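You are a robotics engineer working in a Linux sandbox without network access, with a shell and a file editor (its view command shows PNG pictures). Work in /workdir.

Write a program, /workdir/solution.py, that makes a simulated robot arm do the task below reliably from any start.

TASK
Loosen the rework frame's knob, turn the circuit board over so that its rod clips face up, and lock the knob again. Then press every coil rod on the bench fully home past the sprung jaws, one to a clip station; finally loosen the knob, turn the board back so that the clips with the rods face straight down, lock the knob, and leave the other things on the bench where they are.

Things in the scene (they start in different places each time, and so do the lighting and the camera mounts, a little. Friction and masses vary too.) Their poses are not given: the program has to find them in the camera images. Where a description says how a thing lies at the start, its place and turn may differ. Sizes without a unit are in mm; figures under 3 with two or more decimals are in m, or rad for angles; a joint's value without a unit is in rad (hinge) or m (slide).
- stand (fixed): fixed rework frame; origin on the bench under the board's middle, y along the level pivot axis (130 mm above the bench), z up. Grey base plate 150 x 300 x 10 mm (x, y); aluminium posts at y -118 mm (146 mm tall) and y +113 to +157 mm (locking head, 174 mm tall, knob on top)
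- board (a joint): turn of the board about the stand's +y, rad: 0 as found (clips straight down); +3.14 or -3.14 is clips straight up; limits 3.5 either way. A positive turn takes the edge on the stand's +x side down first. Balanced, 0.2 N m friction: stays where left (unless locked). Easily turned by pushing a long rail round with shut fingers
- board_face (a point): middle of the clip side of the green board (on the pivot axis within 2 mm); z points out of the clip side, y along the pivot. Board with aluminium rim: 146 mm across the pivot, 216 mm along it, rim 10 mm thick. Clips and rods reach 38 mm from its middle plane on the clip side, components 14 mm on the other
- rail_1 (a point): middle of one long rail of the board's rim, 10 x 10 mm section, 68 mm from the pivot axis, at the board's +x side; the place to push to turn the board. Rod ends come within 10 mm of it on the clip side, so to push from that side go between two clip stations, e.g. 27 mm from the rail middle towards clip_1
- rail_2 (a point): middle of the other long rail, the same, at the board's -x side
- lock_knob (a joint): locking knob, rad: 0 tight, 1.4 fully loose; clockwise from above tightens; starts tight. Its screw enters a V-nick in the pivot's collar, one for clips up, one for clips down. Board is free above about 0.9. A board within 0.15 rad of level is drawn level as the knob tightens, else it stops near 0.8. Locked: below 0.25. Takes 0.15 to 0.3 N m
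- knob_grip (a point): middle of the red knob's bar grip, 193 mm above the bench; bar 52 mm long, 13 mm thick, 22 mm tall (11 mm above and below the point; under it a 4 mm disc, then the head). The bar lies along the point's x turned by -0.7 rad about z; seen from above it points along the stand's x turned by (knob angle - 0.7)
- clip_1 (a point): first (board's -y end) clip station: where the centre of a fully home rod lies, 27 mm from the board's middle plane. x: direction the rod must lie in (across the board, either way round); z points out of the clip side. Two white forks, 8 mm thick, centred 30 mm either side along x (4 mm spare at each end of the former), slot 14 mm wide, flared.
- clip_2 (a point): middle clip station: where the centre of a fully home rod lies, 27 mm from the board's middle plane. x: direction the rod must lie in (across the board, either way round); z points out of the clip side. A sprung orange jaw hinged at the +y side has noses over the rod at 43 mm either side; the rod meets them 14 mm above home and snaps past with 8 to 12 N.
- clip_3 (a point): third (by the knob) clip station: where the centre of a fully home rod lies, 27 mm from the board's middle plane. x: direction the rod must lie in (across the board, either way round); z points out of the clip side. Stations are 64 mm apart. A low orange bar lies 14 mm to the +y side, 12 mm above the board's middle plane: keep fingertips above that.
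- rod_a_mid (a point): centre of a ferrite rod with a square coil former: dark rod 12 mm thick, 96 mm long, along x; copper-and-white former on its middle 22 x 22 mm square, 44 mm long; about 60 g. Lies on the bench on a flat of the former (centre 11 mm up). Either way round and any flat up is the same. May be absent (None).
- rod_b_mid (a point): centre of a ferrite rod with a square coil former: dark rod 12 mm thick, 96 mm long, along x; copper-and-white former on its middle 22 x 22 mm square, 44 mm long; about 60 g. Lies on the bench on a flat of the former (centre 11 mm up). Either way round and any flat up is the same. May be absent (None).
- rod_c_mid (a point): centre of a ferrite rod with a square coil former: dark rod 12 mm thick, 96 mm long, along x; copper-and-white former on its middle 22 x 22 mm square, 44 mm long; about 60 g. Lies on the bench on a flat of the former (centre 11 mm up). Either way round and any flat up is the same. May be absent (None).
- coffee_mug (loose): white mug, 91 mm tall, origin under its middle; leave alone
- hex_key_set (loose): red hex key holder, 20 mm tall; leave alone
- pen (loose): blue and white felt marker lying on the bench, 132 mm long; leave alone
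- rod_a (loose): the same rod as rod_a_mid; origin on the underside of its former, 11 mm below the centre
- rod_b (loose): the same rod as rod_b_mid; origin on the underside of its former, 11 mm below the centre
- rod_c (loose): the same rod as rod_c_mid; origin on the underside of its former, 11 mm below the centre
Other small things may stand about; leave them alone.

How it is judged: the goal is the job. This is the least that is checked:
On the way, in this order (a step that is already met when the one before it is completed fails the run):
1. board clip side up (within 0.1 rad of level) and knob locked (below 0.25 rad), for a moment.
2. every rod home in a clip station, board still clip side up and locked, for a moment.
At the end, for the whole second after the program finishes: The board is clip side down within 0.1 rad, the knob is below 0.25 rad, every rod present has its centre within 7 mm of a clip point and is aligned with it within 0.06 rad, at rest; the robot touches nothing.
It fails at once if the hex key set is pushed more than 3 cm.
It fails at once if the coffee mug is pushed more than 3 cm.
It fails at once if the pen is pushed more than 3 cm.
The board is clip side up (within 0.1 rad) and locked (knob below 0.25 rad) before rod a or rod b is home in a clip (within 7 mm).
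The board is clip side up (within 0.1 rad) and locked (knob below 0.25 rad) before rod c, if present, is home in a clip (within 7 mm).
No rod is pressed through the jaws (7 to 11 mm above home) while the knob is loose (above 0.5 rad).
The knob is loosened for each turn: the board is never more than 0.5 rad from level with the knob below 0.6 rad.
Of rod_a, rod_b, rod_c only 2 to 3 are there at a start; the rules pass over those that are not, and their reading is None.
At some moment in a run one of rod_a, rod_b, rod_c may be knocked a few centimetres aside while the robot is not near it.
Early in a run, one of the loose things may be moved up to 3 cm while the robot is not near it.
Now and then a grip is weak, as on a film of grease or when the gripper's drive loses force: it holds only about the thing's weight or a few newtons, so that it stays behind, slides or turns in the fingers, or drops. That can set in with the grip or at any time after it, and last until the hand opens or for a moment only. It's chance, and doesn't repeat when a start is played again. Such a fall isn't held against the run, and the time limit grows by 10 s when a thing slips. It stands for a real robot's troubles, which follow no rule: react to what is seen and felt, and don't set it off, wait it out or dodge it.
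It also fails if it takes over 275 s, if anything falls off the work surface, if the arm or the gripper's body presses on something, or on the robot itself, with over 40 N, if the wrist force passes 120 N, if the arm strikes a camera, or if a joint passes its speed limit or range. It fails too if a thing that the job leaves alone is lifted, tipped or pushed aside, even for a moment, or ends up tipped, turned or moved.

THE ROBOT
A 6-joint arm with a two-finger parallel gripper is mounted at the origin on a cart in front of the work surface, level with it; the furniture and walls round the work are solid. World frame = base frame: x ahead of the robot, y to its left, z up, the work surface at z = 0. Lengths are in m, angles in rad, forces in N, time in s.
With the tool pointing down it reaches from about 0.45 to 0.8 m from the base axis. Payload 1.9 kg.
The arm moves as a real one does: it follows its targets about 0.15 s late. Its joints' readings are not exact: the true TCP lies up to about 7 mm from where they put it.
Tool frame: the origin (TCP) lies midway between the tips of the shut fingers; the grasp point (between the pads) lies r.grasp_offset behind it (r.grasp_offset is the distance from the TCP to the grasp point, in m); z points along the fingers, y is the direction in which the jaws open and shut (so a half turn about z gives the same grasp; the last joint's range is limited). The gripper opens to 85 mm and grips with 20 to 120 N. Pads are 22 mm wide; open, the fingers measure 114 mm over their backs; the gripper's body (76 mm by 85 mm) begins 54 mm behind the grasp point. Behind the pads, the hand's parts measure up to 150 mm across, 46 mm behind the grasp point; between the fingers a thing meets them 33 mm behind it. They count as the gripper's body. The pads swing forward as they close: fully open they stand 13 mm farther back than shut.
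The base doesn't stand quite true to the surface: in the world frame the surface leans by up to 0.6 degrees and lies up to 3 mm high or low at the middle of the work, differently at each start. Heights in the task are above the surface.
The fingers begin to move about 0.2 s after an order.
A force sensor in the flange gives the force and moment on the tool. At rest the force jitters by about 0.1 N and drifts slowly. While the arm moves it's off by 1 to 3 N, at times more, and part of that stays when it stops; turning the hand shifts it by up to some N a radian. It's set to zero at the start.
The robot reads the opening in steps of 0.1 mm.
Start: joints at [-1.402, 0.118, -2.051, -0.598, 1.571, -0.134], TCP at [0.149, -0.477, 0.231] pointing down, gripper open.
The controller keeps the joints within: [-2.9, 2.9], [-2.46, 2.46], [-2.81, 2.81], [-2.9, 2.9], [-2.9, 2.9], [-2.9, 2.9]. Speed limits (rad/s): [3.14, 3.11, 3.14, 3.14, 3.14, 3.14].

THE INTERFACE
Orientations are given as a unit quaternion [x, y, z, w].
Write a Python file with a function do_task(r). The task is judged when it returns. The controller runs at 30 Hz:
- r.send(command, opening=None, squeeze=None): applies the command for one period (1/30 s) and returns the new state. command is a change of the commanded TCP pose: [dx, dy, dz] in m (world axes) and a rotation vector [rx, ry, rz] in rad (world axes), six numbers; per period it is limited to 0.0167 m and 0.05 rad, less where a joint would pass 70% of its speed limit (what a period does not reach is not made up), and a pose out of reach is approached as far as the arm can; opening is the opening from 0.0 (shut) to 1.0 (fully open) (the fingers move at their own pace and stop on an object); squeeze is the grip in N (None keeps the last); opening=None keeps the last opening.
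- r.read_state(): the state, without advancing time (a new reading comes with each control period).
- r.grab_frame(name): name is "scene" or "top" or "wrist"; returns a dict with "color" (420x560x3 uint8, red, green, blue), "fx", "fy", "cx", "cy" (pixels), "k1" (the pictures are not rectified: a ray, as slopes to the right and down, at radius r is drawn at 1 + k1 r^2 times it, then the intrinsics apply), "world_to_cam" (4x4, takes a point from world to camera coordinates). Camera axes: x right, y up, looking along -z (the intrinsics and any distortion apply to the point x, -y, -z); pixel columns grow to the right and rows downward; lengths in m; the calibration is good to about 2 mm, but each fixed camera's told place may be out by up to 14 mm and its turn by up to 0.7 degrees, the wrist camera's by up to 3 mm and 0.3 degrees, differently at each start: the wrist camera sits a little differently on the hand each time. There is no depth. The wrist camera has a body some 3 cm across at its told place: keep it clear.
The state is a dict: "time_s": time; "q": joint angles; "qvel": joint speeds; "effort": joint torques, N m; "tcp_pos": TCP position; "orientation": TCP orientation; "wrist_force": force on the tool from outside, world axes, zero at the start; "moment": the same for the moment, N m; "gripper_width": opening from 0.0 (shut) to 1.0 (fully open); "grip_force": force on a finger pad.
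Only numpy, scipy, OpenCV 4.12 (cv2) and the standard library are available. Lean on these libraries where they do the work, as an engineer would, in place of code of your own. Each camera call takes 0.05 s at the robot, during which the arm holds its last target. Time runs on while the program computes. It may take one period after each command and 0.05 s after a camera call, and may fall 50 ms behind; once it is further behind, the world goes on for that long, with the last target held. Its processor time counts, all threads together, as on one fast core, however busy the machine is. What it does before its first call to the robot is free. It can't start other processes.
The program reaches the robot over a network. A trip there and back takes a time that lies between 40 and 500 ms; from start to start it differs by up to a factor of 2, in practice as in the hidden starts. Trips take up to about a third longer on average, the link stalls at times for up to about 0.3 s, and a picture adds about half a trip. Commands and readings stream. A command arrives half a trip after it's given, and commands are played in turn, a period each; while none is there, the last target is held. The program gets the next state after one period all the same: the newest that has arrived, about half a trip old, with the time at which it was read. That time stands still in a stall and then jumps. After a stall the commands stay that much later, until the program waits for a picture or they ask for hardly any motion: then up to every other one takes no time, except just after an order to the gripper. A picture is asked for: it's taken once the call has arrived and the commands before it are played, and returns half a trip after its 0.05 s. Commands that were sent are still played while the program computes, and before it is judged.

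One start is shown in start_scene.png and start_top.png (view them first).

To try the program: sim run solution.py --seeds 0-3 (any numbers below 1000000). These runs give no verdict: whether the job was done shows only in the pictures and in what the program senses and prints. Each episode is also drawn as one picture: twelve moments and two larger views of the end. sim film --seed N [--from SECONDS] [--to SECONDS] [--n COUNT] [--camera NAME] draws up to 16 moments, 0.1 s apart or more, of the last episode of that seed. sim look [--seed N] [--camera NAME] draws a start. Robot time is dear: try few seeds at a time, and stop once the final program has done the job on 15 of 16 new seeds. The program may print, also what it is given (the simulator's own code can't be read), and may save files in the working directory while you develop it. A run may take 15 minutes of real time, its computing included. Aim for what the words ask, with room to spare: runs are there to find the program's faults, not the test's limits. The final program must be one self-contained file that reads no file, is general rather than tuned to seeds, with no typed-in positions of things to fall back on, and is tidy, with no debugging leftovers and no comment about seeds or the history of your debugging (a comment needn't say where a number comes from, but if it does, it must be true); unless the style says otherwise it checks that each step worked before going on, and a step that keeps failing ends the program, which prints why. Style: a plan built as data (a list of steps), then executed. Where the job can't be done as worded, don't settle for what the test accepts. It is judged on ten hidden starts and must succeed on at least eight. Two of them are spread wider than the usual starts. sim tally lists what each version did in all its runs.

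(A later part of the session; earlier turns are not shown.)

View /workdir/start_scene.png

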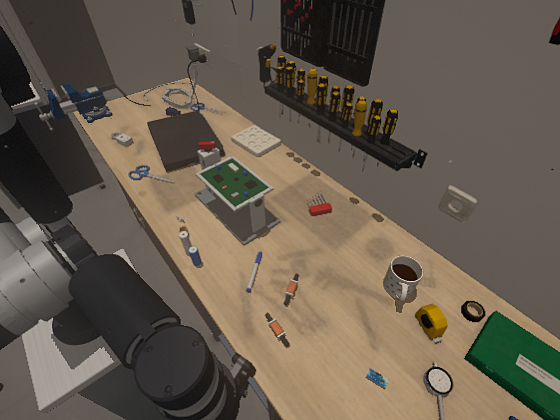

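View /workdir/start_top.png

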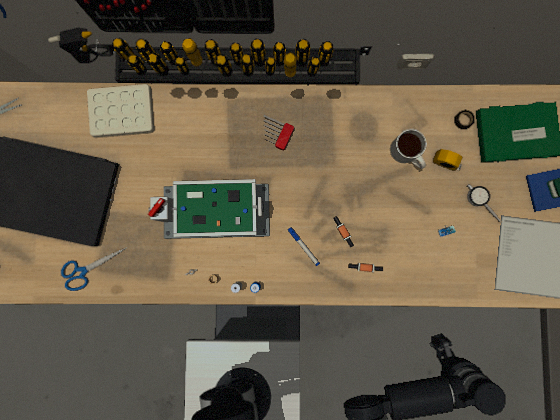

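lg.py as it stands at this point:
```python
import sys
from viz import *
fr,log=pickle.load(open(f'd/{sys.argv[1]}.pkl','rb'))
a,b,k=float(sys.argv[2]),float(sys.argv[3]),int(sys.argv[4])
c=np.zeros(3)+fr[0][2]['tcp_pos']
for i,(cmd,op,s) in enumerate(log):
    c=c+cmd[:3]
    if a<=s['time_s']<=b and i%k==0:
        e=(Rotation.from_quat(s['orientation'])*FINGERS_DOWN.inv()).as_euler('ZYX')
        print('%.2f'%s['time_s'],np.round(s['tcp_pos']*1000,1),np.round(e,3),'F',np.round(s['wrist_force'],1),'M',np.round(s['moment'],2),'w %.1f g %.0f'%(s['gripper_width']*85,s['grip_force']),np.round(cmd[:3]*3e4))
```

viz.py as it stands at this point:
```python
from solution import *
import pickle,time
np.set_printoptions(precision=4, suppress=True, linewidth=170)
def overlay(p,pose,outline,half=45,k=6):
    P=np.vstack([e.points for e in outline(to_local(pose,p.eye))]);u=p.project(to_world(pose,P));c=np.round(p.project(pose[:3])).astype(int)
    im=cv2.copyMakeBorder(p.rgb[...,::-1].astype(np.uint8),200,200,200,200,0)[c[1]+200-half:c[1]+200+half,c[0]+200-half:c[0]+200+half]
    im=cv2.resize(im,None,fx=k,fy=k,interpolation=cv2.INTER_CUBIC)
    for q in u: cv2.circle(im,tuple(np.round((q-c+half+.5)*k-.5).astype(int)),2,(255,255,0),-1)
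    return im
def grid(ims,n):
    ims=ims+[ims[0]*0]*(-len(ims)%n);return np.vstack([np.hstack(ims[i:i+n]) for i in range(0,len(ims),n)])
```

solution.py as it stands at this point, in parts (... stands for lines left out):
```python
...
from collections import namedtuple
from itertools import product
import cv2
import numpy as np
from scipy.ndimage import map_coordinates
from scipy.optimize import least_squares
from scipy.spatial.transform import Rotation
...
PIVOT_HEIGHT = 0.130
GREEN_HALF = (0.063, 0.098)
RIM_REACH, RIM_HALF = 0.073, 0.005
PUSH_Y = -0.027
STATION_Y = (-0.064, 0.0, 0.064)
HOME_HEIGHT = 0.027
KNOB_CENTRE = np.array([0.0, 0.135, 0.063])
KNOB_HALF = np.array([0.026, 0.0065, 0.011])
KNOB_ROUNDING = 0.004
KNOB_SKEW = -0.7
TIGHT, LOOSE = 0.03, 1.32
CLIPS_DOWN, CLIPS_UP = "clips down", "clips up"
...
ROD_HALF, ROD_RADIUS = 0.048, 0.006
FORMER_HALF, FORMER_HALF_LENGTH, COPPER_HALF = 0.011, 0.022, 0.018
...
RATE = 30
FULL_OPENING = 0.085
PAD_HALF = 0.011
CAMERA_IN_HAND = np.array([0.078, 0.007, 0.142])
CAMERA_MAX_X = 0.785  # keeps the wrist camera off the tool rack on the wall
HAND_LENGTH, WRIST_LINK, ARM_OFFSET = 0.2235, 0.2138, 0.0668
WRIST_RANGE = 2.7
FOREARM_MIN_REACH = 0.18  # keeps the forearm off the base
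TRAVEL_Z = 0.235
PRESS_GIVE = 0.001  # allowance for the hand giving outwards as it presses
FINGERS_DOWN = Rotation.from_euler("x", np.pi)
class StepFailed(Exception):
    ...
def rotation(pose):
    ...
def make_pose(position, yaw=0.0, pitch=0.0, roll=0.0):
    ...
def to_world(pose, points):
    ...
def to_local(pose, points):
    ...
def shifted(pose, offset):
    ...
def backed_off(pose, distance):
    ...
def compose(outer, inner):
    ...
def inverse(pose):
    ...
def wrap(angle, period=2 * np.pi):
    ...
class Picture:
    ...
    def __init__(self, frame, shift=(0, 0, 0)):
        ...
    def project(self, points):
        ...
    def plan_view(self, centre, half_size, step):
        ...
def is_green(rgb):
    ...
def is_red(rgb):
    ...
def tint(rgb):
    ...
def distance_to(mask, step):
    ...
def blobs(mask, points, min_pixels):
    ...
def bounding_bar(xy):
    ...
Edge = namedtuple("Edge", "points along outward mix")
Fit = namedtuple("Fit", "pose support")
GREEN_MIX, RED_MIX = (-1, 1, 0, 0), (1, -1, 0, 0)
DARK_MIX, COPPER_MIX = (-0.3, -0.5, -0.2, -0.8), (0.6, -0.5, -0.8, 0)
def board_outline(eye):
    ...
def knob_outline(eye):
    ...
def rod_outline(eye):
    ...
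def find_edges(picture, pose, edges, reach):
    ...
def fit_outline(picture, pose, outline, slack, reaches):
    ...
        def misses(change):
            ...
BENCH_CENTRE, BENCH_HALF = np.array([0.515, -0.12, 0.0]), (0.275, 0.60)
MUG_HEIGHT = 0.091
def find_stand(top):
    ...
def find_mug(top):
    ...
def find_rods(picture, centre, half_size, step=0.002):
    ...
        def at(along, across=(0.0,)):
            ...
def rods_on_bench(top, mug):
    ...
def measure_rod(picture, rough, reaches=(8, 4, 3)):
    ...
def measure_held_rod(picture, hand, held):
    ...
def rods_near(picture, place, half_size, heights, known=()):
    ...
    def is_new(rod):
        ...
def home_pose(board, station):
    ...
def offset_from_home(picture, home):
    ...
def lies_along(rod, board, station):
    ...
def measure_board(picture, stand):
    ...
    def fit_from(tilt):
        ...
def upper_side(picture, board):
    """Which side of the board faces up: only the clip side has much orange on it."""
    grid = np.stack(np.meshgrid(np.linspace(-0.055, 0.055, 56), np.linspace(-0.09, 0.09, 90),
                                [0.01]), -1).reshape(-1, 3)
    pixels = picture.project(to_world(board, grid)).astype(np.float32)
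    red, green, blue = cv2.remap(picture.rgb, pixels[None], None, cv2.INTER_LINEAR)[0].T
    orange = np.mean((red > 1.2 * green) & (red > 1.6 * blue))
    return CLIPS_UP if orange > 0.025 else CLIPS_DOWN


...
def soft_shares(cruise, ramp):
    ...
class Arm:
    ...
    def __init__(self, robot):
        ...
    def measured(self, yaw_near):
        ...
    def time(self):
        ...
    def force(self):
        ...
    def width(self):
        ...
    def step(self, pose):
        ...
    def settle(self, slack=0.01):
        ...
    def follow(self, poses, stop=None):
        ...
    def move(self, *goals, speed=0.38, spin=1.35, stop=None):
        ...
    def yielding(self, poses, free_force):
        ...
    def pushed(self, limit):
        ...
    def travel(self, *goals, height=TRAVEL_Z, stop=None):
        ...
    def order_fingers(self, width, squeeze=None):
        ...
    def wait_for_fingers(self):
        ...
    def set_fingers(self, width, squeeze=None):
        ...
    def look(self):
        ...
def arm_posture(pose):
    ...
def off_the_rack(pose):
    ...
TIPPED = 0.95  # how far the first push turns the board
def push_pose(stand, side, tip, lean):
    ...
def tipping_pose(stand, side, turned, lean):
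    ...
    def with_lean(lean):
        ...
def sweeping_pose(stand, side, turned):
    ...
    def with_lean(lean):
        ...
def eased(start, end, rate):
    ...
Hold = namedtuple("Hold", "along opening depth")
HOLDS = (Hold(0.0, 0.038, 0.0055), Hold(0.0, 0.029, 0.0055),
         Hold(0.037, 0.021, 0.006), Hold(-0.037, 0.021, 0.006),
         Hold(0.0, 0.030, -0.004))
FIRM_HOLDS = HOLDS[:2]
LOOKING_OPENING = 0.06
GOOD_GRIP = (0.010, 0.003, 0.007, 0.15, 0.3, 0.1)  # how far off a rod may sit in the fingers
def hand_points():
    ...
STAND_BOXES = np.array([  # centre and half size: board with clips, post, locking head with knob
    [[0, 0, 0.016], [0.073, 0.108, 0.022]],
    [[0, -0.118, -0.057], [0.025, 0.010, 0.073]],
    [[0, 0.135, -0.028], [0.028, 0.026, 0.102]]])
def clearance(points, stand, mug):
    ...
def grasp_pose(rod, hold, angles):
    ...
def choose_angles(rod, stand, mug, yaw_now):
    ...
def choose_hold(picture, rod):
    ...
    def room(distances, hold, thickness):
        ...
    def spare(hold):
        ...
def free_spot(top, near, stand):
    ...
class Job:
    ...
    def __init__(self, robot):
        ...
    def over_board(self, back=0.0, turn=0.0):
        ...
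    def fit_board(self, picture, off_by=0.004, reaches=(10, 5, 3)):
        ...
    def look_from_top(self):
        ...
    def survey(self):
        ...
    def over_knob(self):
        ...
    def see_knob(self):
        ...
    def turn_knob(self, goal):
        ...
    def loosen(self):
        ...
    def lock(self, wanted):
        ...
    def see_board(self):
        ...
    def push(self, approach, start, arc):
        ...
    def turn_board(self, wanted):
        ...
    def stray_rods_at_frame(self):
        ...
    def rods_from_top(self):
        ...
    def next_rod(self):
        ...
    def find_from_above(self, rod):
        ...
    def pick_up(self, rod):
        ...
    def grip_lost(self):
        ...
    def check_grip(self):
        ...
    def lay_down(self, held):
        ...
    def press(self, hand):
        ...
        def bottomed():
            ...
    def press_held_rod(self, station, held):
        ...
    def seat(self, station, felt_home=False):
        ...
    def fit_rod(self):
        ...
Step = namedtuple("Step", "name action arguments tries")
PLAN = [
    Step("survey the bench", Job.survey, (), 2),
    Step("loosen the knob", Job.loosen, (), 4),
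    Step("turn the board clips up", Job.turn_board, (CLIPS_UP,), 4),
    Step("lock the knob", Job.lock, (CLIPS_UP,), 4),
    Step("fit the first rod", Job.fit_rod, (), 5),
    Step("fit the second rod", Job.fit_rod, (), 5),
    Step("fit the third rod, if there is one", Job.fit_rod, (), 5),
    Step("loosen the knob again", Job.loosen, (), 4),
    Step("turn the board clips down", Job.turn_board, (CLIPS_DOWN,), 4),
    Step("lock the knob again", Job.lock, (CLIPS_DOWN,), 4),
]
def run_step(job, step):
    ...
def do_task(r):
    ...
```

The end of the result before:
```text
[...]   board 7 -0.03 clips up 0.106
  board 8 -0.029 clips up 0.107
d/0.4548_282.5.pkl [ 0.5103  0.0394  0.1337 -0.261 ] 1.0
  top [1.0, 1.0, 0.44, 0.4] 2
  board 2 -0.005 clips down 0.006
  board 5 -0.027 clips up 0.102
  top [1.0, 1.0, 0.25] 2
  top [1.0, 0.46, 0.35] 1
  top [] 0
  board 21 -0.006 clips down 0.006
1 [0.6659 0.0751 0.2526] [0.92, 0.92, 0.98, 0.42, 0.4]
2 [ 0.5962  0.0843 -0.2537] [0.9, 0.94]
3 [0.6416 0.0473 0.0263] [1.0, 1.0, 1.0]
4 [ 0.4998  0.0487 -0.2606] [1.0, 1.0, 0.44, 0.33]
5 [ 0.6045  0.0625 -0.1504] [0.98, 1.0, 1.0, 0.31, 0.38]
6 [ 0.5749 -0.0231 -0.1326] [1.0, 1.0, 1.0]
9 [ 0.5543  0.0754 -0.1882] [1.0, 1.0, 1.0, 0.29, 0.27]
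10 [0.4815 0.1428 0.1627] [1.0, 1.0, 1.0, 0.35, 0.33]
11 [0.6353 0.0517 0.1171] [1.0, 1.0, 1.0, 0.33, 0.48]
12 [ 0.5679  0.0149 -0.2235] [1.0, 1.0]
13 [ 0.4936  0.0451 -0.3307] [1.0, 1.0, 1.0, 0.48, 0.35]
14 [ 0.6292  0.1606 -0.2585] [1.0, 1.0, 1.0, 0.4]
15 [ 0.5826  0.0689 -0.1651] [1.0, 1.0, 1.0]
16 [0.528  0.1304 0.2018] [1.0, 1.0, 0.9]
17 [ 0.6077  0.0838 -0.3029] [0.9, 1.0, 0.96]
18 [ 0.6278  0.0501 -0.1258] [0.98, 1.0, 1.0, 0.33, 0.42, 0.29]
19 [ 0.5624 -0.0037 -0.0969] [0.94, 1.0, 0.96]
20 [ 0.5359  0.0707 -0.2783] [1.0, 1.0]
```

```bash
cd /workdir; sed -i 's/orange > 0.025/orange > 0.04/' solution.py; cat > injC.py <<'E'
CAMERA_MAX_X=0.755
_n={'c':0}
_pu=Job.push
def _push(self,approach,start,arc):
    _n['c']+=1
    cut={1:0.55,2:None,3:None,4:0.35,5:0.55,7:None}.get(_n['c'],1.0)
    if _n['c']==2: print('INJECT skip sweep'); return
    if _n['c'] in (1,4,5): print('INJECT cut',cut); arc=arc[:int(len(arc)*cut)]
    return _pu(self,approach,start,arc)
Job.push=_push
PLAN=[p._replace(tries=6) for p in PLAN]
E
cat solution.py wrap.py > dev.py; cat dev.py injC.py > devC.py
(sim run devC.py --seeds 1 > a.log 2>&1 & sim run dev.py --seeds 11,13,14 > c.log 2>&1; wait); cat a.log c.log | sed 's/array//g;s/np.float64//g'
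```

```text
seed 1: ran (114.76 s, 1.25 s of it while the program computed)
  peaks (forces smoothed over 0.04 s; joint_speed as a share of its limit): {'wrist_N': 19.88, 'joint_speed': 0.61}
  printed:
          0.0 rods_on_bench [([ 0.6436, -0.1394]), ([ 0.5631, -0.3683]), ([ 0.5256, -0.1749])]
      5.4 s  survey the bench: done
          7.0 see_knob 0.061
          12.2 see_knob 1.322
     12.2 s  loosen the knob: done
    INJECT cut 0.55
    INJECT skip sweep
          17.3 see_board (0.456, 'clips down', ([0.6371, 0.0671, 0.1333, 0.2585]), ([0.0015, 0.0018, 0.0006]))
     17.3 s  turn the board clips up: try 1 failed: the board lies clips down, 0.46 rad from level
    INJECT cut 0.35
          25.9 see_board (-0.544, 'clips down', ([0.6371, 0.0671, 0.1333, 0.2585]), ([0.0015, 0.0018, 0.0006]))
     25.9 s  turn the board clips up: try 2 failed: the board lies clips down, -0.54 rad from level
    INJECT cut 0.55
          37.3 see_board (-0.016, 'clips up', ([0.6371, 0.0671, 0.1333, 0.2585]), ([0.0015, 0.0018, 0.0006]))
     37.3 s  turn the board clips up: done
          38.8 see_knob 1.322
          44.4 see_knob 0.036
     44.4 s  lock the knob: done
          44.4 rods_on_bench [([ 0.6559, -0.1611]), ([ 0.5406, -0.3286]), ([ 0.5381, -0.1967])]
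          48.2 choose_hold Hold(along=0.0, opening=0.038, depth=0.0055)
          50.8 pick_up ((([ 0.    ,  0.    ,  0.0061,  0.    , -0.0006,  0.    ]), True), ([ 0.6559, -0.1611,  0.011 ,  0.8893,  0.    ,  0.    ]), 0.0203)
          53.5 measure_held_rod [-0.0009 -0.0004  0.0031 -0.0005  0.0158  0.    ]
          56.6 press (-0.0026, True, ([-0.0005,  0.0646,  0.0243]), (-0.015775379922180255))
          58.3 offset_from_home [ 0.0022  0.0003 -0.0008]
     58.3 s  fit the first rod: done
          58.3 rods_on_bench [([ 0.538 , -0.1967]), ([ 0.5406, -0.3286])]
          62.7 choose_hold Hold(along=0.0, opening=0.038, depth=0.0055)
          65.3 pick_up ((([ 0.    ,  0.    ,  0.006 , -0.    ,  0.0001, -0.    ]), True), ([ 0.538 , -0.1967,  0.011 ,  1.7823,  0.    ,  0.    ]), 0.0205)
          68.3 measure_held_rod [-0.0007 -0.0002  0.004   0.0009  0.0204  0.    ]
          71.3 press (-0.0021, True, ([-0.0005,  0.0007,  0.0228]), (-0.0204479997509468))
          73.1 offset_from_home [ 0.0021 -0.0001 -0.0003]
     73.1 s  fit the second rod: done
          73.1 rods_on_bench [([ 0.5405, -0.3286])]
          77.4 choose_hold Hold(along=0.0, opening=0.038, depth=0.0055)
          80.0 pick_up ((([-0.0001, -0.    ,  0.006 , -0.    ,  0.0001,  0.    ]), True), ([ 0.5405, -0.3286,  0.011 , -0.0359,  0.    ,  0.    ]), 0.0205)
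          82.9 measure_held_rod [-0.0004 -0.0003  0.0046 -0.0013  0.0001  0.    ]
          86.0 press (-0.002, True, ([-0.0007, -0.0636,  0.022 ]), (-5.003890347965445e-05))
          87.7 offset_from_home [ 0.0014 -0.0008 -0.001 ]
     87.7 s  fit the third rod, if there is one: done
          89.8 see_knob 0.035
          95.1 see_knob 1.319
     95.1 s  loosen the knob again: done
          106.6 see_board (0.023, 'clips down', ([0.6371, 0.0671, 0.1333, 0.2585]), ([0.0015, 0.0018, 0.0006]))
    106.6 s  turn the board clips down: done
          108.0 see_knob 1.318
          113.3 see_knob 0.033
    113.3 s  lock the knob again: done
    Finished with 3 rods fitted.
    force peaks []
    KEY 0.4545_282.5 wall 617 frames 30 in 62
seed 1 drawn, picture: /workdir/pics/film_11_1.png
1 run
seed 11: ran (100.11 s, 0.58 s of it while the program computed)
  peaks (forces smoothed over 0.04 s; joint_speed as a share of its limit): {'wrist_N': 53.57, 'joint_speed': 0.62}
  printed:
          0.0 rods_on_bench [([ 0.4156, -0.5122]), ([ 0.3479, -0.311 ]), ([ 0.6034, -0.1424])]
      5.1 s  survey the bench: done
          6.6 see_knob 0.036
          11.8 see_knob 1.333
     11.8 s  loosen the knob: done
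          23.4 see_board (-0.009, 'clips up', ([ 0.4956,  0.0479,  0.1285, -0.2949]), ([-0.0021,  0.0031,  0.001 ]))
     23.4 s  turn the board clips up: done
          24.8 see_knob 1.331
          29.9 see_knob 0.041
     29.9 s  lock the knob: done
          29.9 rods_on_bench [([ 0.487 , -0.5063]), ([ 0.3676, -0.3141]), ([ 0.623 , -0.1455])]
          33.6 choose_hold Hold(along=0.0, opening=0.038, depth=0.0055)
          36.1 pick_up ((([-0.0001,  0.    ,  0.0062,  0.    ,  0.    ,  0.    ]), True), ([ 0.623 , -0.1455,  0.011 ,  1.5456,  0.    ,  0.    ]), 0.0206)
          38.9 measure_held_rod [-0.0004  0.0005  0.0062  0.0004  0.      0.    ]
          41.9 press (-0.0024, True, ([-0.0012,  0.0642,  0.0214]), (-1.6061959671631598e-05))
          43.5 offset_from_home [ 0.0018  0.0011 -0.0013]
     43.5 s  fit the first rod: done
          43.5 rods_on_bench [([ 0.487 , -0.5063]), ([ 0.3676, -0.3141])]
          47.9 choose_hold Hold(along=0.0, opening=0.038, depth=0.0055)
          50.4 pick_up ((([ 0.    , -0.    ,  0.0059,  0.    , -0.0002, -0.    ]), True), ([ 0.3676, -0.3141,  0.011 ,  2.3809,  0.    ,  0.    ]), 0.0206)
          53.3 measure_held_rod [-0.0001  0.0005  0.0056  0.0018 -0.0002 -0.    ]
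          56.4 press (-0.0019, True, ([-0.0013,  0.0003,  0.0215]), (0.0002192154037050642))
          58.0 offset_from_home [ 0.0021  0.0006 -0.0008]
     58.0 s  fit the second rod: done
          58.0 rods_on_bench [([ 0.487 , -0.5063])]
          62.4 choose_hold Hold(along=0.0, opening=0.038, depth=0.0055)
          65.1 pick_up ((([-0.0001,  0.    ,  0.0062, -0.    , -0.0003, -0.    ]), True), ([ 0.487 , -0.5063,  0.011 ,  1.0392,  0.    ,  0.    ]), 0.0205)
          68.3 measure_held_rod [-0.0006  0.0004  0.0051  0.0013  0.0191  0.    ]
          71.3 press (-0.0016, True, ([-0.0004, -0.0638,  0.0219]), (-0.019080208584397518))
          73.0 offset_from_home [ 0.002  -0.0007 -0.0011]
     73.0 s  fit the third rod, if there is one: done
          74.8 see_knob 0.039
          80.0 see_knob 1.33
     80.0 s  loosen the knob again: done
          92.1 see_board (-0.018, 'clips down', ([ 0.4956,  0.0479,  0.1285, -0.2949]), ([-0.0021,  0.0031,  0.001 ]))
     92.1 s  turn the board clips down: done
          93.5 see_knob 1.329
          98.6 see_knob 0.041
     98.6 s  lock the knob again: done
    Finished with 3 rods fitted.
    force peaks [(6, 62), (8, 53), (76, 47), (96, 24)]
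    KEY 0.4143_282.5 wall 561 frames 28 in 50
seed 13: ran (100.89 s, 0.72 s of it while the program computed)
  peaks (forces smoothed over 0.04 s; joint_speed as a share of its limit): {'wrist_N': 46.87, 'joint_speed': 0.66}
  printed:
          0.0 rods_on_bench [([ 0.63  , -0.1213]), ([ 0.5291, -0.2241]), ([ 0.4839, -0.457 ])]
      5.2 s  survey the bench: done
          6.8 see_knob 0.016
          12.2 see_knob 1.318
     12.2 s  loosen the knob: done
          24.4 see_board (-0.056, 'clips up', ([ 0.5547,  0.078 ,  0.1353, -0.1559]), ([-0.0026,  0.0002,  0.0001]))
     24.4 s  turn the board clips up: done
          25.8 see_knob 1.318
          30.9 see_knob 0.036
     30.9 s  lock the knob: done
          30.9 rods_on_bench [([ 0.6189, -0.136 ]), ([ 0.5181, -0.2388]), ([ 0.4729, -0.4717])]
          34.7 choose_hold Hold(along=0.0, opening=0.038, depth=0.0055)
          37.2 pick_up ((([ 0.    ,  0.    ,  0.0061,  0.    , -0.0004,  0.    ]), True), ([ 0.6189, -0.136 ,  0.011 ,  0.0755,  0.    ,  0.    ]), 0.0205)
          39.9 measure_held_rod [-0.0004  0.      0.0051 -0.0003 -0.0004  0.    ]
          43.2 press (-0.0029, np.True_, ([-0.0026,  0.0642,  0.0228]), (0.00036792372533023254))
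          44.8 offset_from_home [ 0.001   0.     -0.0012]
     44.8 s  fit the first rod: done
          44.8 rods_on_bench [([ 0.5181, -0.2388]), ([ 0.4729, -0.4717])]
          49.0 choose_hold Hold(along=0.0, opening=0.038, depth=0.0055)
          51.6 pick_up ((([ 0.    , -0.    ,  0.0058, -0.    ,  0.    , -0.    ]), True), ([ 0.5181, -0.2388,  0.011 ,  1.8801,  0.    ,  0.    ]), 0.0205)
          54.2 measure_held_rod [-0.0007  0.0002  0.005  -0.      0.      0.    ]
          57.3 press (-0.002, True, ([-0.0009,  0.    ,  0.022 ]), (-1.2762580559044778e-06))
          58.9 offset_from_home [ 0.0025  0.0006 -0.0008]
     58.9 s  fit the second rod: done
          58.9 rods_on_bench [([ 0.4728, -0.4717])]
          63.4 choose_hold Hold(along=0.0, opening=0.038, depth=0.0055)
          66.2 pick_up ((([-0.0001,  0.    ,  0.0062, -0.    , -0.    , -0.    ]), True), ([ 0.4728, -0.4717,  0.011 ,  0.5675,  0.    ,  0.    ]), 0.0203)
          69.3 measure_held_rod [-0.0008  0.0001  0.0045 -0.0003  0.0132 -0.    ]
          72.2 press (-0.002, True, ([-0.0004, -0.0641,  0.0221]), (-0.013180530700126702))
          73.9 offset_from_home [ 0.0021 -0.0021 -0.0009]
     73.9 s  fit the third rod, if there is one: done
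          75.7 see_knob 0.037
          80.9 see_knob 1.32
     80.9 s  loosen the knob again: done
          92.4 see_board (0.03, 'clips down', ([ 0.5547,  0.078 ,  0.1353, -0.1559]), ([-0.0026,  0.0002,  0.0001]))
     92.4 s  turn the board clips down: done
          94.1 see_knob 1.317
          99.3 see_knob 0.036
     99.3 s  lock the knob again: done
    Finished with 3 rods fitted.
    force peaks [(8, 47), (42, 25), (76, 42)]
    KEY 0.4554_282.5 wall 554 frames 28 in 66
seed 14: ran (126.13 s, 1.03 s of it while the program computed)
  peaks (forces smoothed over 0.04 s; joint_speed as a share of its limit): {'wrist_N': 28.58, 'joint_speed': 0.68}
  printed:
          0.0 rods_on_bench [([ 0.546 , -0.1374]), ([ 0.5346, -0.2561]), ([ 0.4405, -0.3142])]
      5.3 s  survey the bench: done
          6.8 see_knob 0.131
          12.0 see_knob 1.325
     12.0 s  loosen the knob: done
          23.7 see_board (0.023, 'clips up', ([0.5301, 0.1324, 0.1331, 0.2027]), ([-0.0013,  0.0016,  0.0005]))
     23.7 s  turn the board clips up: done
          25.1 see_knob 1.319
          30.7 see_knob 0.042
     30.7 s  lock the knob: done
          30.7 rods_on_bench [([ 0.5535, -0.1553]), ([ 0.5422, -0.2739]), ([ 0.448, -0.332])]
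          34.8 choose_hold Hold(along=0.0, opening=0.038, depth=0.0055)
          37.4 pick_up ((([ 0.0002,  0.    ,  0.0059,  0.    , -0.0011,  0.    ]), True), ([ 0.5535, -0.1553,  0.011 ,  1.0847,  0.    ,  0.    ]), 0.0205)
          40.2 measure_held_rod [-0.0002 -0.0004  0.0044  0.0001 -0.0011 -0.    ]
          43.2 press (-0.0024, True, ([-0.0007,  0.065 ,  0.0223]), (0.0010933751442920858))
          44.9 offset_from_home [ 0.0025  0.0008 -0.0009]
     44.9 s  fit the first rod: done
          44.9 rods_on_bench [([ 0.5095, -0.2469]), ([ 0.448, -0.332])]
          49.0 choose_hold Hold(along=0.0, opening=0.038, depth=0.0055)
          51.6 pick_up ((([ 0.0001, -0.    ,  0.0058, -0.    , -0.0002, -0.    ]), True), ([ 0.5095, -0.2469,  0.011 ,  2.0491,  0.    ,  0.    ]), 0.0209)
     53.2 s  fit the second rod: try 1 failed: the rod is not in the fingers
          55.2 see_board (0.005, 'clips up', ([0.5301, 0.1324, 0.1331, 0.2027]), ([-0.0013,  0.0016,  0.0005]))
          55.2 rods_on_bench [([ 0.5106, -0.2467]), ([ 0.448, -0.332])]
          59.2 choose_hold Hold(along=0.0, opening=0.038, depth=0.0055)
          61.7 pick_up ((([ 0.0001, -0.    ,  0.0058, -0.    , -0.0005, -0.    ]), True), ([ 0.5106, -0.2467,  0.011 ,  2.0548,  0.    ,  0.    ]), 0.0205)
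          64.6 measure_held_rod [-0.0004 -0.0002  0.0052 -0.0034 -0.0005  0.    ]
          67.7 press (-0.0025, True, ([-0.0008,  0.0005,  0.0215]), (0.0004819229852917051))
          69.4 offset_from_home [ 0.003  -0.0002 -0.0004]
     69.4 s  fit the second rod: done
          69.4 rods_on_bench [([ 0.448, -0.332])]
          73.8 choose_hold Hold(along=0.0, opening=0.038, depth=0.0055)
          76.3 pick_up ((([-0.    , -0.    ,  0.0058, -0.    , -0.0004, -0.    ]), True), ([ 0.448, -0.332,  0.011,  1.396,  0.   ,  0.   ]), 0.0214)
          79.2 measure_held_rod [-0.0033 -0.0004 -0.0042  0.0006 -0.0004  0.    ]
          84.3 lay_down None
     84.3 s  fit the third rod, if there is one: try 1 failed: the rod shifted in the fingers or would not go in, and was laid down
          87.7 choose_hold Hold(along=0.0, opening=0.038, depth=0.0055)
          90.2 pick_up ((([-0.0001,  0.    ,  0.0057,  0.    ,  0.0004,  0.    ]), True), ([ 0.564 , -0.116 ,  0.0141,  0.2027,  0.    ,  0.    ]), 0.0205)
          92.5 measure_held_rod [-0.0004 -0.0003  0.0051 -0.0019  0.0004 -0.    ]
          95.5 press (-0.0018, True, ([-0.0007, -0.0637,  0.0215]), (-0.00039654723392001934))
          97.2 offset_from_home [ 0.0024  0.0005 -0.0004]
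     97.2 s  fit the third rod, if there is one: done
          99.1 see_knob 0.04
          104.5 see_knob 1.322
    104.5 s  loosen the knob again: done
          118.0 see_board (-0.043, 'clips down', ([0.5301, 0.1324, 0.1331, 0.2027]), ([-0.0013,  0.0016,  0.0005]))
    118.0 s  turn the board clips down: done
          119.3 see_knob 1.315
          124.6 see_knob 0.041
    124.6 s  lock the knob again: done
    Finished with 3 rods fitted.
    force peaks [(82, 29), (100, 28)]
    KEY 0.4153_282.5 wall 793 frames 35 in 72
seed 11 drawn, picture: /workdir/pics/film_14_11.png
seed 13 drawn, picture: /workdir/pics/film_14_13.png
seed 14 drawn, picture: /workdir/pics/film_14_14.png
3 run
```

```bash
cd /workdir; python3 lg.py 0.4143_282.5 6.4 9.2 3; python3 lg.py 0.4143_282.5 24.6 27 4; python3 lg.py 0.4554_282.5 6.6 9.2 4; cat > t12.py <<'E'
from viz import *
def hp(s):
    return make_pose(s['tcp_pos'],*(Rotation.from_quat(s['orientation'])*FINGERS_DOWN.inv()).as_euler('ZYX'))
for key,sh,z in(('0.4143_282.5',[-0.0021,  0.0031,  0.001 ],.1285),('0.4554_282.5',[-0.0026,  0.0002,  0.0001],.1353),('0.4271_282.5',[0,0.0014,  0.0005],.1333),('0.4545_282.5',[0.0015, 0.0018, 0.0006],.1333)):
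    fr,log=pickle.load(open(f'd/{key}.pkl','rb'))
    for i,(n,f,s) in enumerate(fr):
        h=hp(s);p=Picture(f,sh)
        if n=='wrist' and 43<s['gripper_width']*85<47:
            k=fit_outline(p,make_pose([*h[:2],z+.063],h[3]),knob_outline,[.01,.01,0,.3,0,0],(10,5,3));k2=fit_outline(p,k.pose,knob_outline,[.01,.01,.01,.3,0,0],(3,3))
            print(key,i,k.pose[:4],k2.pose[:3],k.support)
E
python3 t12.py
```

```text
6.40 [533.4 176.3 225.8] [-0.963  0.    -0.003] F [ 0.6 -0.4  0.1] M [ 0.01 -0.01  0.  ] w 44.9 g 0 [0. 0. 0.]
6.63 [534.1 176.5 226.6] [-0.964 -0.    -0.001] F [0.4 0.3 0.3] M [ 0.01 -0.01  0.01] w 44.9 g 0 [0. 0. 0.]
6.73 [534.2 176.7 226.8] [-0.965  0.    -0.001] F [ 0.5  0.3 -0.1] M [ 0.01 -0.01 -0.  ] w 44.9 g 0 [ -2.  12. -57.]
6.83 [535.2 177.1 226.9] [-0.964 -0.001  0.003] F [ 0.2  0.3 -0.1] M [-0.01  0.01  0.01] w 44.9 g 0 [ -2.   8. -38.]
6.92 [536.5 178.4 224.9] [-0.963 -0.002  0.007] F [ 1.5 -0.8  1.5] M [ 0.01 -0.02  0.01] w 44.9 g 0 [  0.   0. -40.]
7.03 [535.  179.  218.9] [-0.961  0.     0.003] F [0.2 0.2 0.4] M [-0.  0.  0.] w 44.9 g 0 [  0.   0. -60.]
7.12 [534.6 179.2 214.4] [-0.961  0.001  0.002] F [0.  0.2 0.7] M [ 0.   -0.01 -0.  ] w 44.9 g 0 [  0.   0. -60.]
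7.22 [534.4 179.3 209. ] [-0.961  0.001  0.002] F [ 0.4 -0.1  0.2] M [ 0.   -0.01  0.  ] w 44.9 g 0 [  0.   0. -60.]
7.33 [534.1 179.2 202.1] [-0.961  0.001  0.001] F [ 0.2 -0.3 -0.1] M [ 0.01 -0.01 -0.  ] w 44.9 g 0 [  0.   0. -60.]
7.42 [534.  179.2 196.5] [-0.96   0.001  0.001] F [-0.  -0.4  0.1] M [ 0.   -0.01  0.  ] w 44.9 g 0 [  0.   0. -20.]
7.53 [533.8 179.2 190.2] [-0.96   0.002  0.   ] F [ 0.2 -0.  -0.2] M [ 0.   -0.02  0.  ] w 44.9 g 0 [0. 0. 0.]
7.62 [533.5 179.1 187.1] [-0.96   0.002 -0.001] F [ 0.5 -0.1 -0.1] M [ 0.01 -0.    0.01] w 44.9 g 0 [0. 0. 0.]
7.72 [533.8 179.2 186.6] [-0.959  0.002  0.   ] F [ 0.6 -0.3  0.3] M [ 0.01 -0.02 -0.  ] w 40.3 g 0 [0. 0. 0.]
7.83 [534.  179.2 186.8] [-0.959  0.001  0.001] F [ 0.8 -0.2  0.3] M [ 0. -0.  0.] w 24.3 g 0 [0. 0. 0.]
7.92 [533.9 178.9 186.9] [-0.96   0.001  0.001] F [-44.9 -21.4  38.4] M [-3.94  8.86 -0.06] w 11.9 g 50 [0. 0. 0.]
8.03 [533.8 178.8 186.9] [-0.96   0.     0.001] F [-35.8 -16.5  36.3] M [-3.    7.03 -0.08] w 11.9 g 50 [0. 0. 0.]
8.13 [533.8 178.8 186.9] [-0.96   0.     0.001] F [-35.7 -16.5  36.1] M [-3.01  7.02 -0.08] w 11.9 g 50 [-3. -1.  3.]
8.22 [533.8 178.8 186.9] [-0.96   0.     0.001] F [-35.7 -16.4  36.2] M [-3.02  7.03 -0.08] w 11.9 g 50 [-3. -1.  3.]
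8.33 [533.7 178.8 186.9] [-0.949  0.     0.001] F [-33.4 -15.9  32.2] M [-2.88  6.58 -0.08] w 11.9 g 49 [-3. -1.  3.]
8.43 [533.6 178.8 187. ] [-0.916  0.     0.001] F [-25.6 -13.5  25.8] M [-2.43  4.83 -0.1 ] w 11.9 g 48 [-2. -1.  2.]
8.53 [533.5 178.8 187. ] [-0.858  0.     0.001] F [-18.3 -11.6  19.8] M [-2.07  3.53 -0.11] w 11.9 g 48 [-2. -1.  2.]
8.63 [533.5 178.8 187. ] [-0.783  0.     0.001] F [-13.   -9.9  15.9] M [-1.8   2.51 -0.11] w 11.9 g 47 [-1. -1.  1.]
8.72 [533.4 178.8 187.1] [-0.708 -0.     0.001] F [-9.5 -8.5 12.3] M [-1.62  1.86 -0.11] w 11.9 g 47 [-1. -1.  1.]
8.83 [533.4 178.7 187.1] [-0.618 -0.     0.001] F [-6.3 -8.9 10.4] M [-1.47  1.34 -0.12] w 11.9 g 46 [-0. -1.  1.]
8.93 [533.3 178.7 187.1] [-0.534 -0.     0.001] F [-4.4 -7.9  9.2] M [-1.39  1.04 -0.12] w 11.9 g 46 [-0. -1.  1.]
9.03 [533.3 178.7 187.1] [-0.451 -0.     0.001] F [-3.9 -8.   7.2] M [-1.32  0.88 -0.12] w 11.9 g 46 [-0. -0.  0.]
9.12 [533.3 178.7 187.1] [-0.374 -0.     0.001] F [-3.3 -7.8  6.2] M [-1.3   0.81 -0.12] w 11.9 g 46 [-0. -0.  0.]
24.62 [534.4 176.8 227.4] [0.336 0.001 0.   ] F [1.7 1.  0.2] M [ 0.01 -0.01 -0.  ] w 44.9 g 0 [0. 0. 0.]
24.88 [535. 177. 228.] [ 0.338 -0.001 -0.   ] F [ 1.5  1.  -0.3] M [ 0. -0.  0.] w 44.9 g 0 [ -6.   7. -43.]
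25.01 [535.7 177.2 228.3] [ 0.338 -0.003 -0.001] F [ 1.4  0.7 -0.2] M [-0.01  0.01 -0.02] w 44.9 g 0 [ -6.   7. -43.]
25.14 [536.3 178.6 223.7] [ 0.34  -0.007 -0.001] F [2.  1.  0.8] M [ 0.01 -0.   -0.  ] w 44.9 g 0 [  0.   0. -60.]
25.28 [534.2 179.1 215.3] [ 0.338 -0.001 -0.   ] F [1.5 0.6 0.6] M [ 0.01  0.   -0.01] w 44.9 g 0 [  0.   0. -60.]
25.42 [534.1 179.2 208.2] [ 0.337 -0.002 -0.   ] F [ 2.   1.2 -0. ] M [ 0.01  0.01 -0.  ] w 44.9 g 0 [  0.   0. -60.]
25.55 [533.7 179.2 199.8] [ 0.337 -0.    -0.   ] F [1.1 1.6 0.8] M [ 0. -0.  0.] w 44.9 g 0 [  0.   0. -60.]
25.68 [533.6 179.1 192.3] [ 0.337 -0.    -0.   ] F [1.9 2.1 0.2] M [ 0.   -0.01 -0.  ] w 44.9 g 0 [0. 0. 0.]
25.82 [533.2 179.  186.6] [0.337 0.002 0.   ] F [2.  1.4 0. ] M [ 0.01 -0.   -0.  ] w 44.9 g 0 [0. 0. 0.]
25.95 [533.6 179.1 186.5] [ 0.336 -0.    -0.   ] F [2.5 1.6 0.6] M [ 0.01 -0.   -0.  ] w 34.3 g 0 [0. 0. 0.]
26.07 [533.7 179.2 186.7] [ 0.336 -0.001 -0.   ] F [2.2 1.5 0.7] M [ 0.  0. -0.] w 15.6 g 0 [0. 0. 0.]
26.21 [533.9 178.9 186.8] [ 0.336 -0.001 -0.001] F [-3.1 -3.4  6.8] M [-1.    0.94 -0.09] w 11.9 g 50 [0. 0. 0.]
26.34 [533.9 178.9 186.8] [ 0.336 -0.001 -0.001] F [-3.1 -3.7  6.6] M [-1.04  0.92 -0.09] w 11.9 g 50 [-0. -0.  0.]
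26.48 [533.9 178.9 186.8] [ 0.331 -0.001 -0.001] F [-2.9 -3.5  6.6] M [-1.07  0.88  0.14] w 11.9 g 50 [-0. -0.  0.]
26.62 [533.9 178.9 186.8] [ 0.293 -0.001 -0.001] F [-2.  -5.2  6.4] M [-1.17  0.79  0.14] w 11.9 g 50 [-0. -0.  0.]
26.75 [533.9 178.9 186.8] [ 0.21  -0.001 -0.001] F [-1.  -5.1  6.4] M [-1.39  0.66  0.16] w 11.9 g 50 [-0. -0.  0.]
26.88 [533.9 178.8 186.8] [ 0.103 -0.002 -0.001] F [-1.9 -6.6  5.6] M [-1.47  0.61  0.15] w 11.9 g 50 [-0. -0.  0.]
6.61 [574.8 211.1 233.1] [-0.825  0.001 -0.001] F [ 0.5 -1.  -0.1] M [-0.01 -0.01  0.01] w 44.9 g 0 [0. 0. 0.]
6.78 [575.  211.2 233.5] [-0.825  0.001 -0.   ] F [ 0.2 -1.1 -0.3] M [-0.01 -0.01  0.02] w 44.9 g 0 [ -2.   7. -57.]
7.01 [575.2 211.3 233.7] [-0.826  0.001  0.   ] F [ 0.3 -1.2 -0.1] M [ 0.   -0.02  0.02] w 44.9 g 0 [ -1.   2. -19.]
7.14 [576.6 211.9 233.7] [-0.829 -0.001  0.005] F [ 0.6 -1.1  0.6] M [ 0.01 -0.01  0.02] w 44.9 g 0 [  0.   0. -60.]
7.28 [576.3 212.9 227.6] [-0.837 -0.001  0.004] F [ 0.2 -0.7  0. ] M [ 0.01 -0.    0.01] w 44.9 g 0 [  0.   0. -60.]
7.42 [575.3 213.  220.5] [-0.839 -0.     0.002] F [ 0.1 -1.2  0.8] M [ 0.01 -0.    0.01] w 44.9 g 0 [  0.   0. -60.]
7.54 [575.1 213.  213.2] [-0.839  0.     0.002] F [ 0.5 -1.   1.2] M [0.02 0.   0.  ] w 44.9 g 0 [  0.   0. -40.]
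7.67 [574.8 212.9 204.9] [-0.839  0.001  0.001] F [ 0.4 -0.5  0.7] M [0.03 0.01 0.  ] w 44.9 g 0 [0. 0. 0.]
7.81 [574.7 212.9 197. ] [-0.84   0.001  0.   ] F [0.7 0.  0.3] M [0.02 0.   0.01] w 44.9 g 0 [0. 0. 0.]
7.93 [574.4 212.8 193.4] [-0.84   0.001 -0.001] F [ 0.4 -0.9  0.2] M [0.01 0.   0.01] w 44.9 g 0 [0. 0. 0.]
8.07 [574.8 212.9 193.7] [-0.84   0.001  0.001] F [ 0.3 -1.   0.2] M [ 0.02 -0.    0.01] w 29.4 g 0 [0. 0. 0.]
8.21 [574.8 212.6 193.7] [-0.84  -0.001  0.   ] F [-33.2 -14.8  30.8] M [-2.66  6.47 -0.09] w 11.7 g 52 [0. 0. 0.]
8.34 [574.8 212.5 193.7] [-0.84  -0.001  0.   ] F [-31.3 -12.1  32.7] M [-2.11  6.22 -0.11] w 11.7 g 52 [0. 0. 0.]
8.47 [574.8 212.5 193.7] [-0.84  -0.001  0.   ] F [-31.2 -12.   33. ] M [-2.13  6.21 -0.1 ] w 11.7 g 52 [-3. -1.  3.]
8.62 [574.7 212.5 193.7] [-0.838 -0.001  0.   ] F [-29.9 -11.6  28.6] M [-2.04  5.93 -0.12] w 11.7 g 51 [-3. -1.  3.]
8.74 [574.6 212.5 193.8] [-0.8   -0.001  0.   ] F [-23.7 -10.7  24.3] M [-1.69  4.7  -0.12] w 11.7 g 50 [-2. -1.  2.]
8.88 [574.5 212.5 193.8] [-0.718 -0.001  0.   ] F [-16.6  -8.6  18.4] M [-1.29  3.21 -0.11] w 11.7 g 50 [-1. -1.  2.]
9.01 [574.4 212.4 193.9] [-0.614 -0.001  0.   ] F [-9.8 -7.5 14.1] M [-1.02  2.07 -0.12] w 11.7 g 49 [-1. -0.  1.]
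9.14 [574.3 212.4 193.9] [-0.504 -0.001 -0.   ] F [-6.3 -8.  11.5] M [-0.89  1.31 -0.1 ] w 11.7 g 49 [-1. -0.  1.]
0.4143_282.5 3 [ 0.5337  0.1786  0.1915 -0.9593] [0.5326 0.1801 0.1884] 0.9166666666666666
0.4143_282.5 4 [0.5333 0.1789 0.1915 0.338 ] [0.5315 0.1779 0.1843] 0.95
0.4143_282.5 6 [0.5333 0.179  0.1915 0.3358] [0.5318 0.1782 0.1861] 0.9833333333333333
0.4143_282.5 7 [ 0.5337  0.1787  0.1915 -0.9534] [0.5331 0.1794 0.1894] 0.9
0.4143_282.5 23 [ 0.5337  0.1787  0.1915 -0.9555] [0.5327 0.1799 0.1885] 0.9166666666666666
0.4143_282.5 24 [0.5333 0.1789 0.1915 0.3354] [0.5314 0.1778 0.1843] 0.9333333333333333
0.4143_282.5 26 [0.5333 0.1789 0.1915 0.3342] [0.5315 0.178  0.1849] 0.9666666666666667
0.4143_282.5 27 [ 0.5338  0.1786  0.1915 -0.9539] [0.5328 0.1798 0.1889] 0.9166666666666666
0.4554_282.5 3 [ 0.5746  0.2125  0.1983 -0.8396] [0.5746 0.2125 0.1982] 1.0
0.4554_282.5 4 [0.5741 0.2119 0.1983 0.462 ] [0.5738 0.2117 0.1975] 1.0
0.4554_282.5 6 [0.5741 0.212  0.1983 0.462 ] [0.5739 0.2118 0.1976] 1.0
0.4554_282.5 7 [ 0.5746  0.2124  0.1983 -0.8202] [0.5744 0.2125 0.1977] 1.0
0.4554_282.5 23 [ 0.5747  0.2124  0.1983 -0.8195] [0.5746 0.2124 0.1981] 1.0
0.4554_282.5 24 [0.5741 0.2119 0.1983 0.4636] [0.574  0.2118 0.1978] 1.0
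0.4554_282.5 26 [0.5741 0.212  0.1983 0.4613] [0.5738 0.2118 0.1976] 1.0
0.4554_282.5 27 [ 0.5746  0.2124  0.1983 -0.8197] [0.5744 0.2125 0.1976] 1.0
0.4271_282.5 3 [ 0.4515  0.2743  0.1963 -0.3658] [0.449  0.2755 0.1919] 1.0
0.4271_282.5 4 [0.4512 0.274  0.1963 0.7844] [0.4506 0.2732 0.1924] 0.9833333333333333
0.4271_282.5 6 [0.4512 0.2741 0.1963 0.7771] [0.4502 0.273  0.1937] 1.0
0.4271_282.5 7 [ 0.4516  0.2743  0.1963 -0.5084] [0.4492 0.2754 0.192 ] 1.0
0.4271_282.5 23 [ 0.4515  0.2743  0.1963 -0.5074] [0.4496 0.2752 0.1928] 1.0
0.4271_282.5 24 [0.4513 0.274  0.1963 0.783 ] [0.4505 0.273  0.1918] 1.0
0.4271_282.5 26 [0.4512 0.2741 0.1963 0.776 ] [0.4502 0.2729 0.1936] 1.0
0.4271_282.5 27 [ 0.4515  0.2743  0.1963 -0.5058] [0.4495 0.2753 0.1925] 1.0
0.4545_282.5 3 [ 0.6021  0.1981  0.1963 -0.3806] [0.5991 0.1992 0.1912] 1.0
0.4545_282.5 4 [0.6022 0.198  0.1963 0.8802] [0.6016 0.1972 0.1924] 1.0
0.4545_282.5 8 [0.6022 0.1981 0.1963 0.8802] [0.6019 0.1977 0.1952] 1.0
0.4545_282.5 9 [ 0.6021  0.198   0.1963 -0.4057] [0.5992 0.1991 0.1912] 1.0
0.4545_282.5 25 [ 0.6022  0.198   0.1963 -0.4067] [0.5995 0.199  0.1917] 1.0
0.4545_282.5 26 [0.6022 0.1981 0.1963 0.8771] [0.602  0.1977 0.1948] 0.9833333333333333
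0.4545_282.5 28 [0.6022 0.1981 0.1963 0.876 ] [0.6017 0.1975 0.1949] 0.9833333333333333
0.4545_282.5 29 [ 0.6021  0.198   0.1963 -0.4085] [0.5992 0.1991 0.1911] 1.0
```

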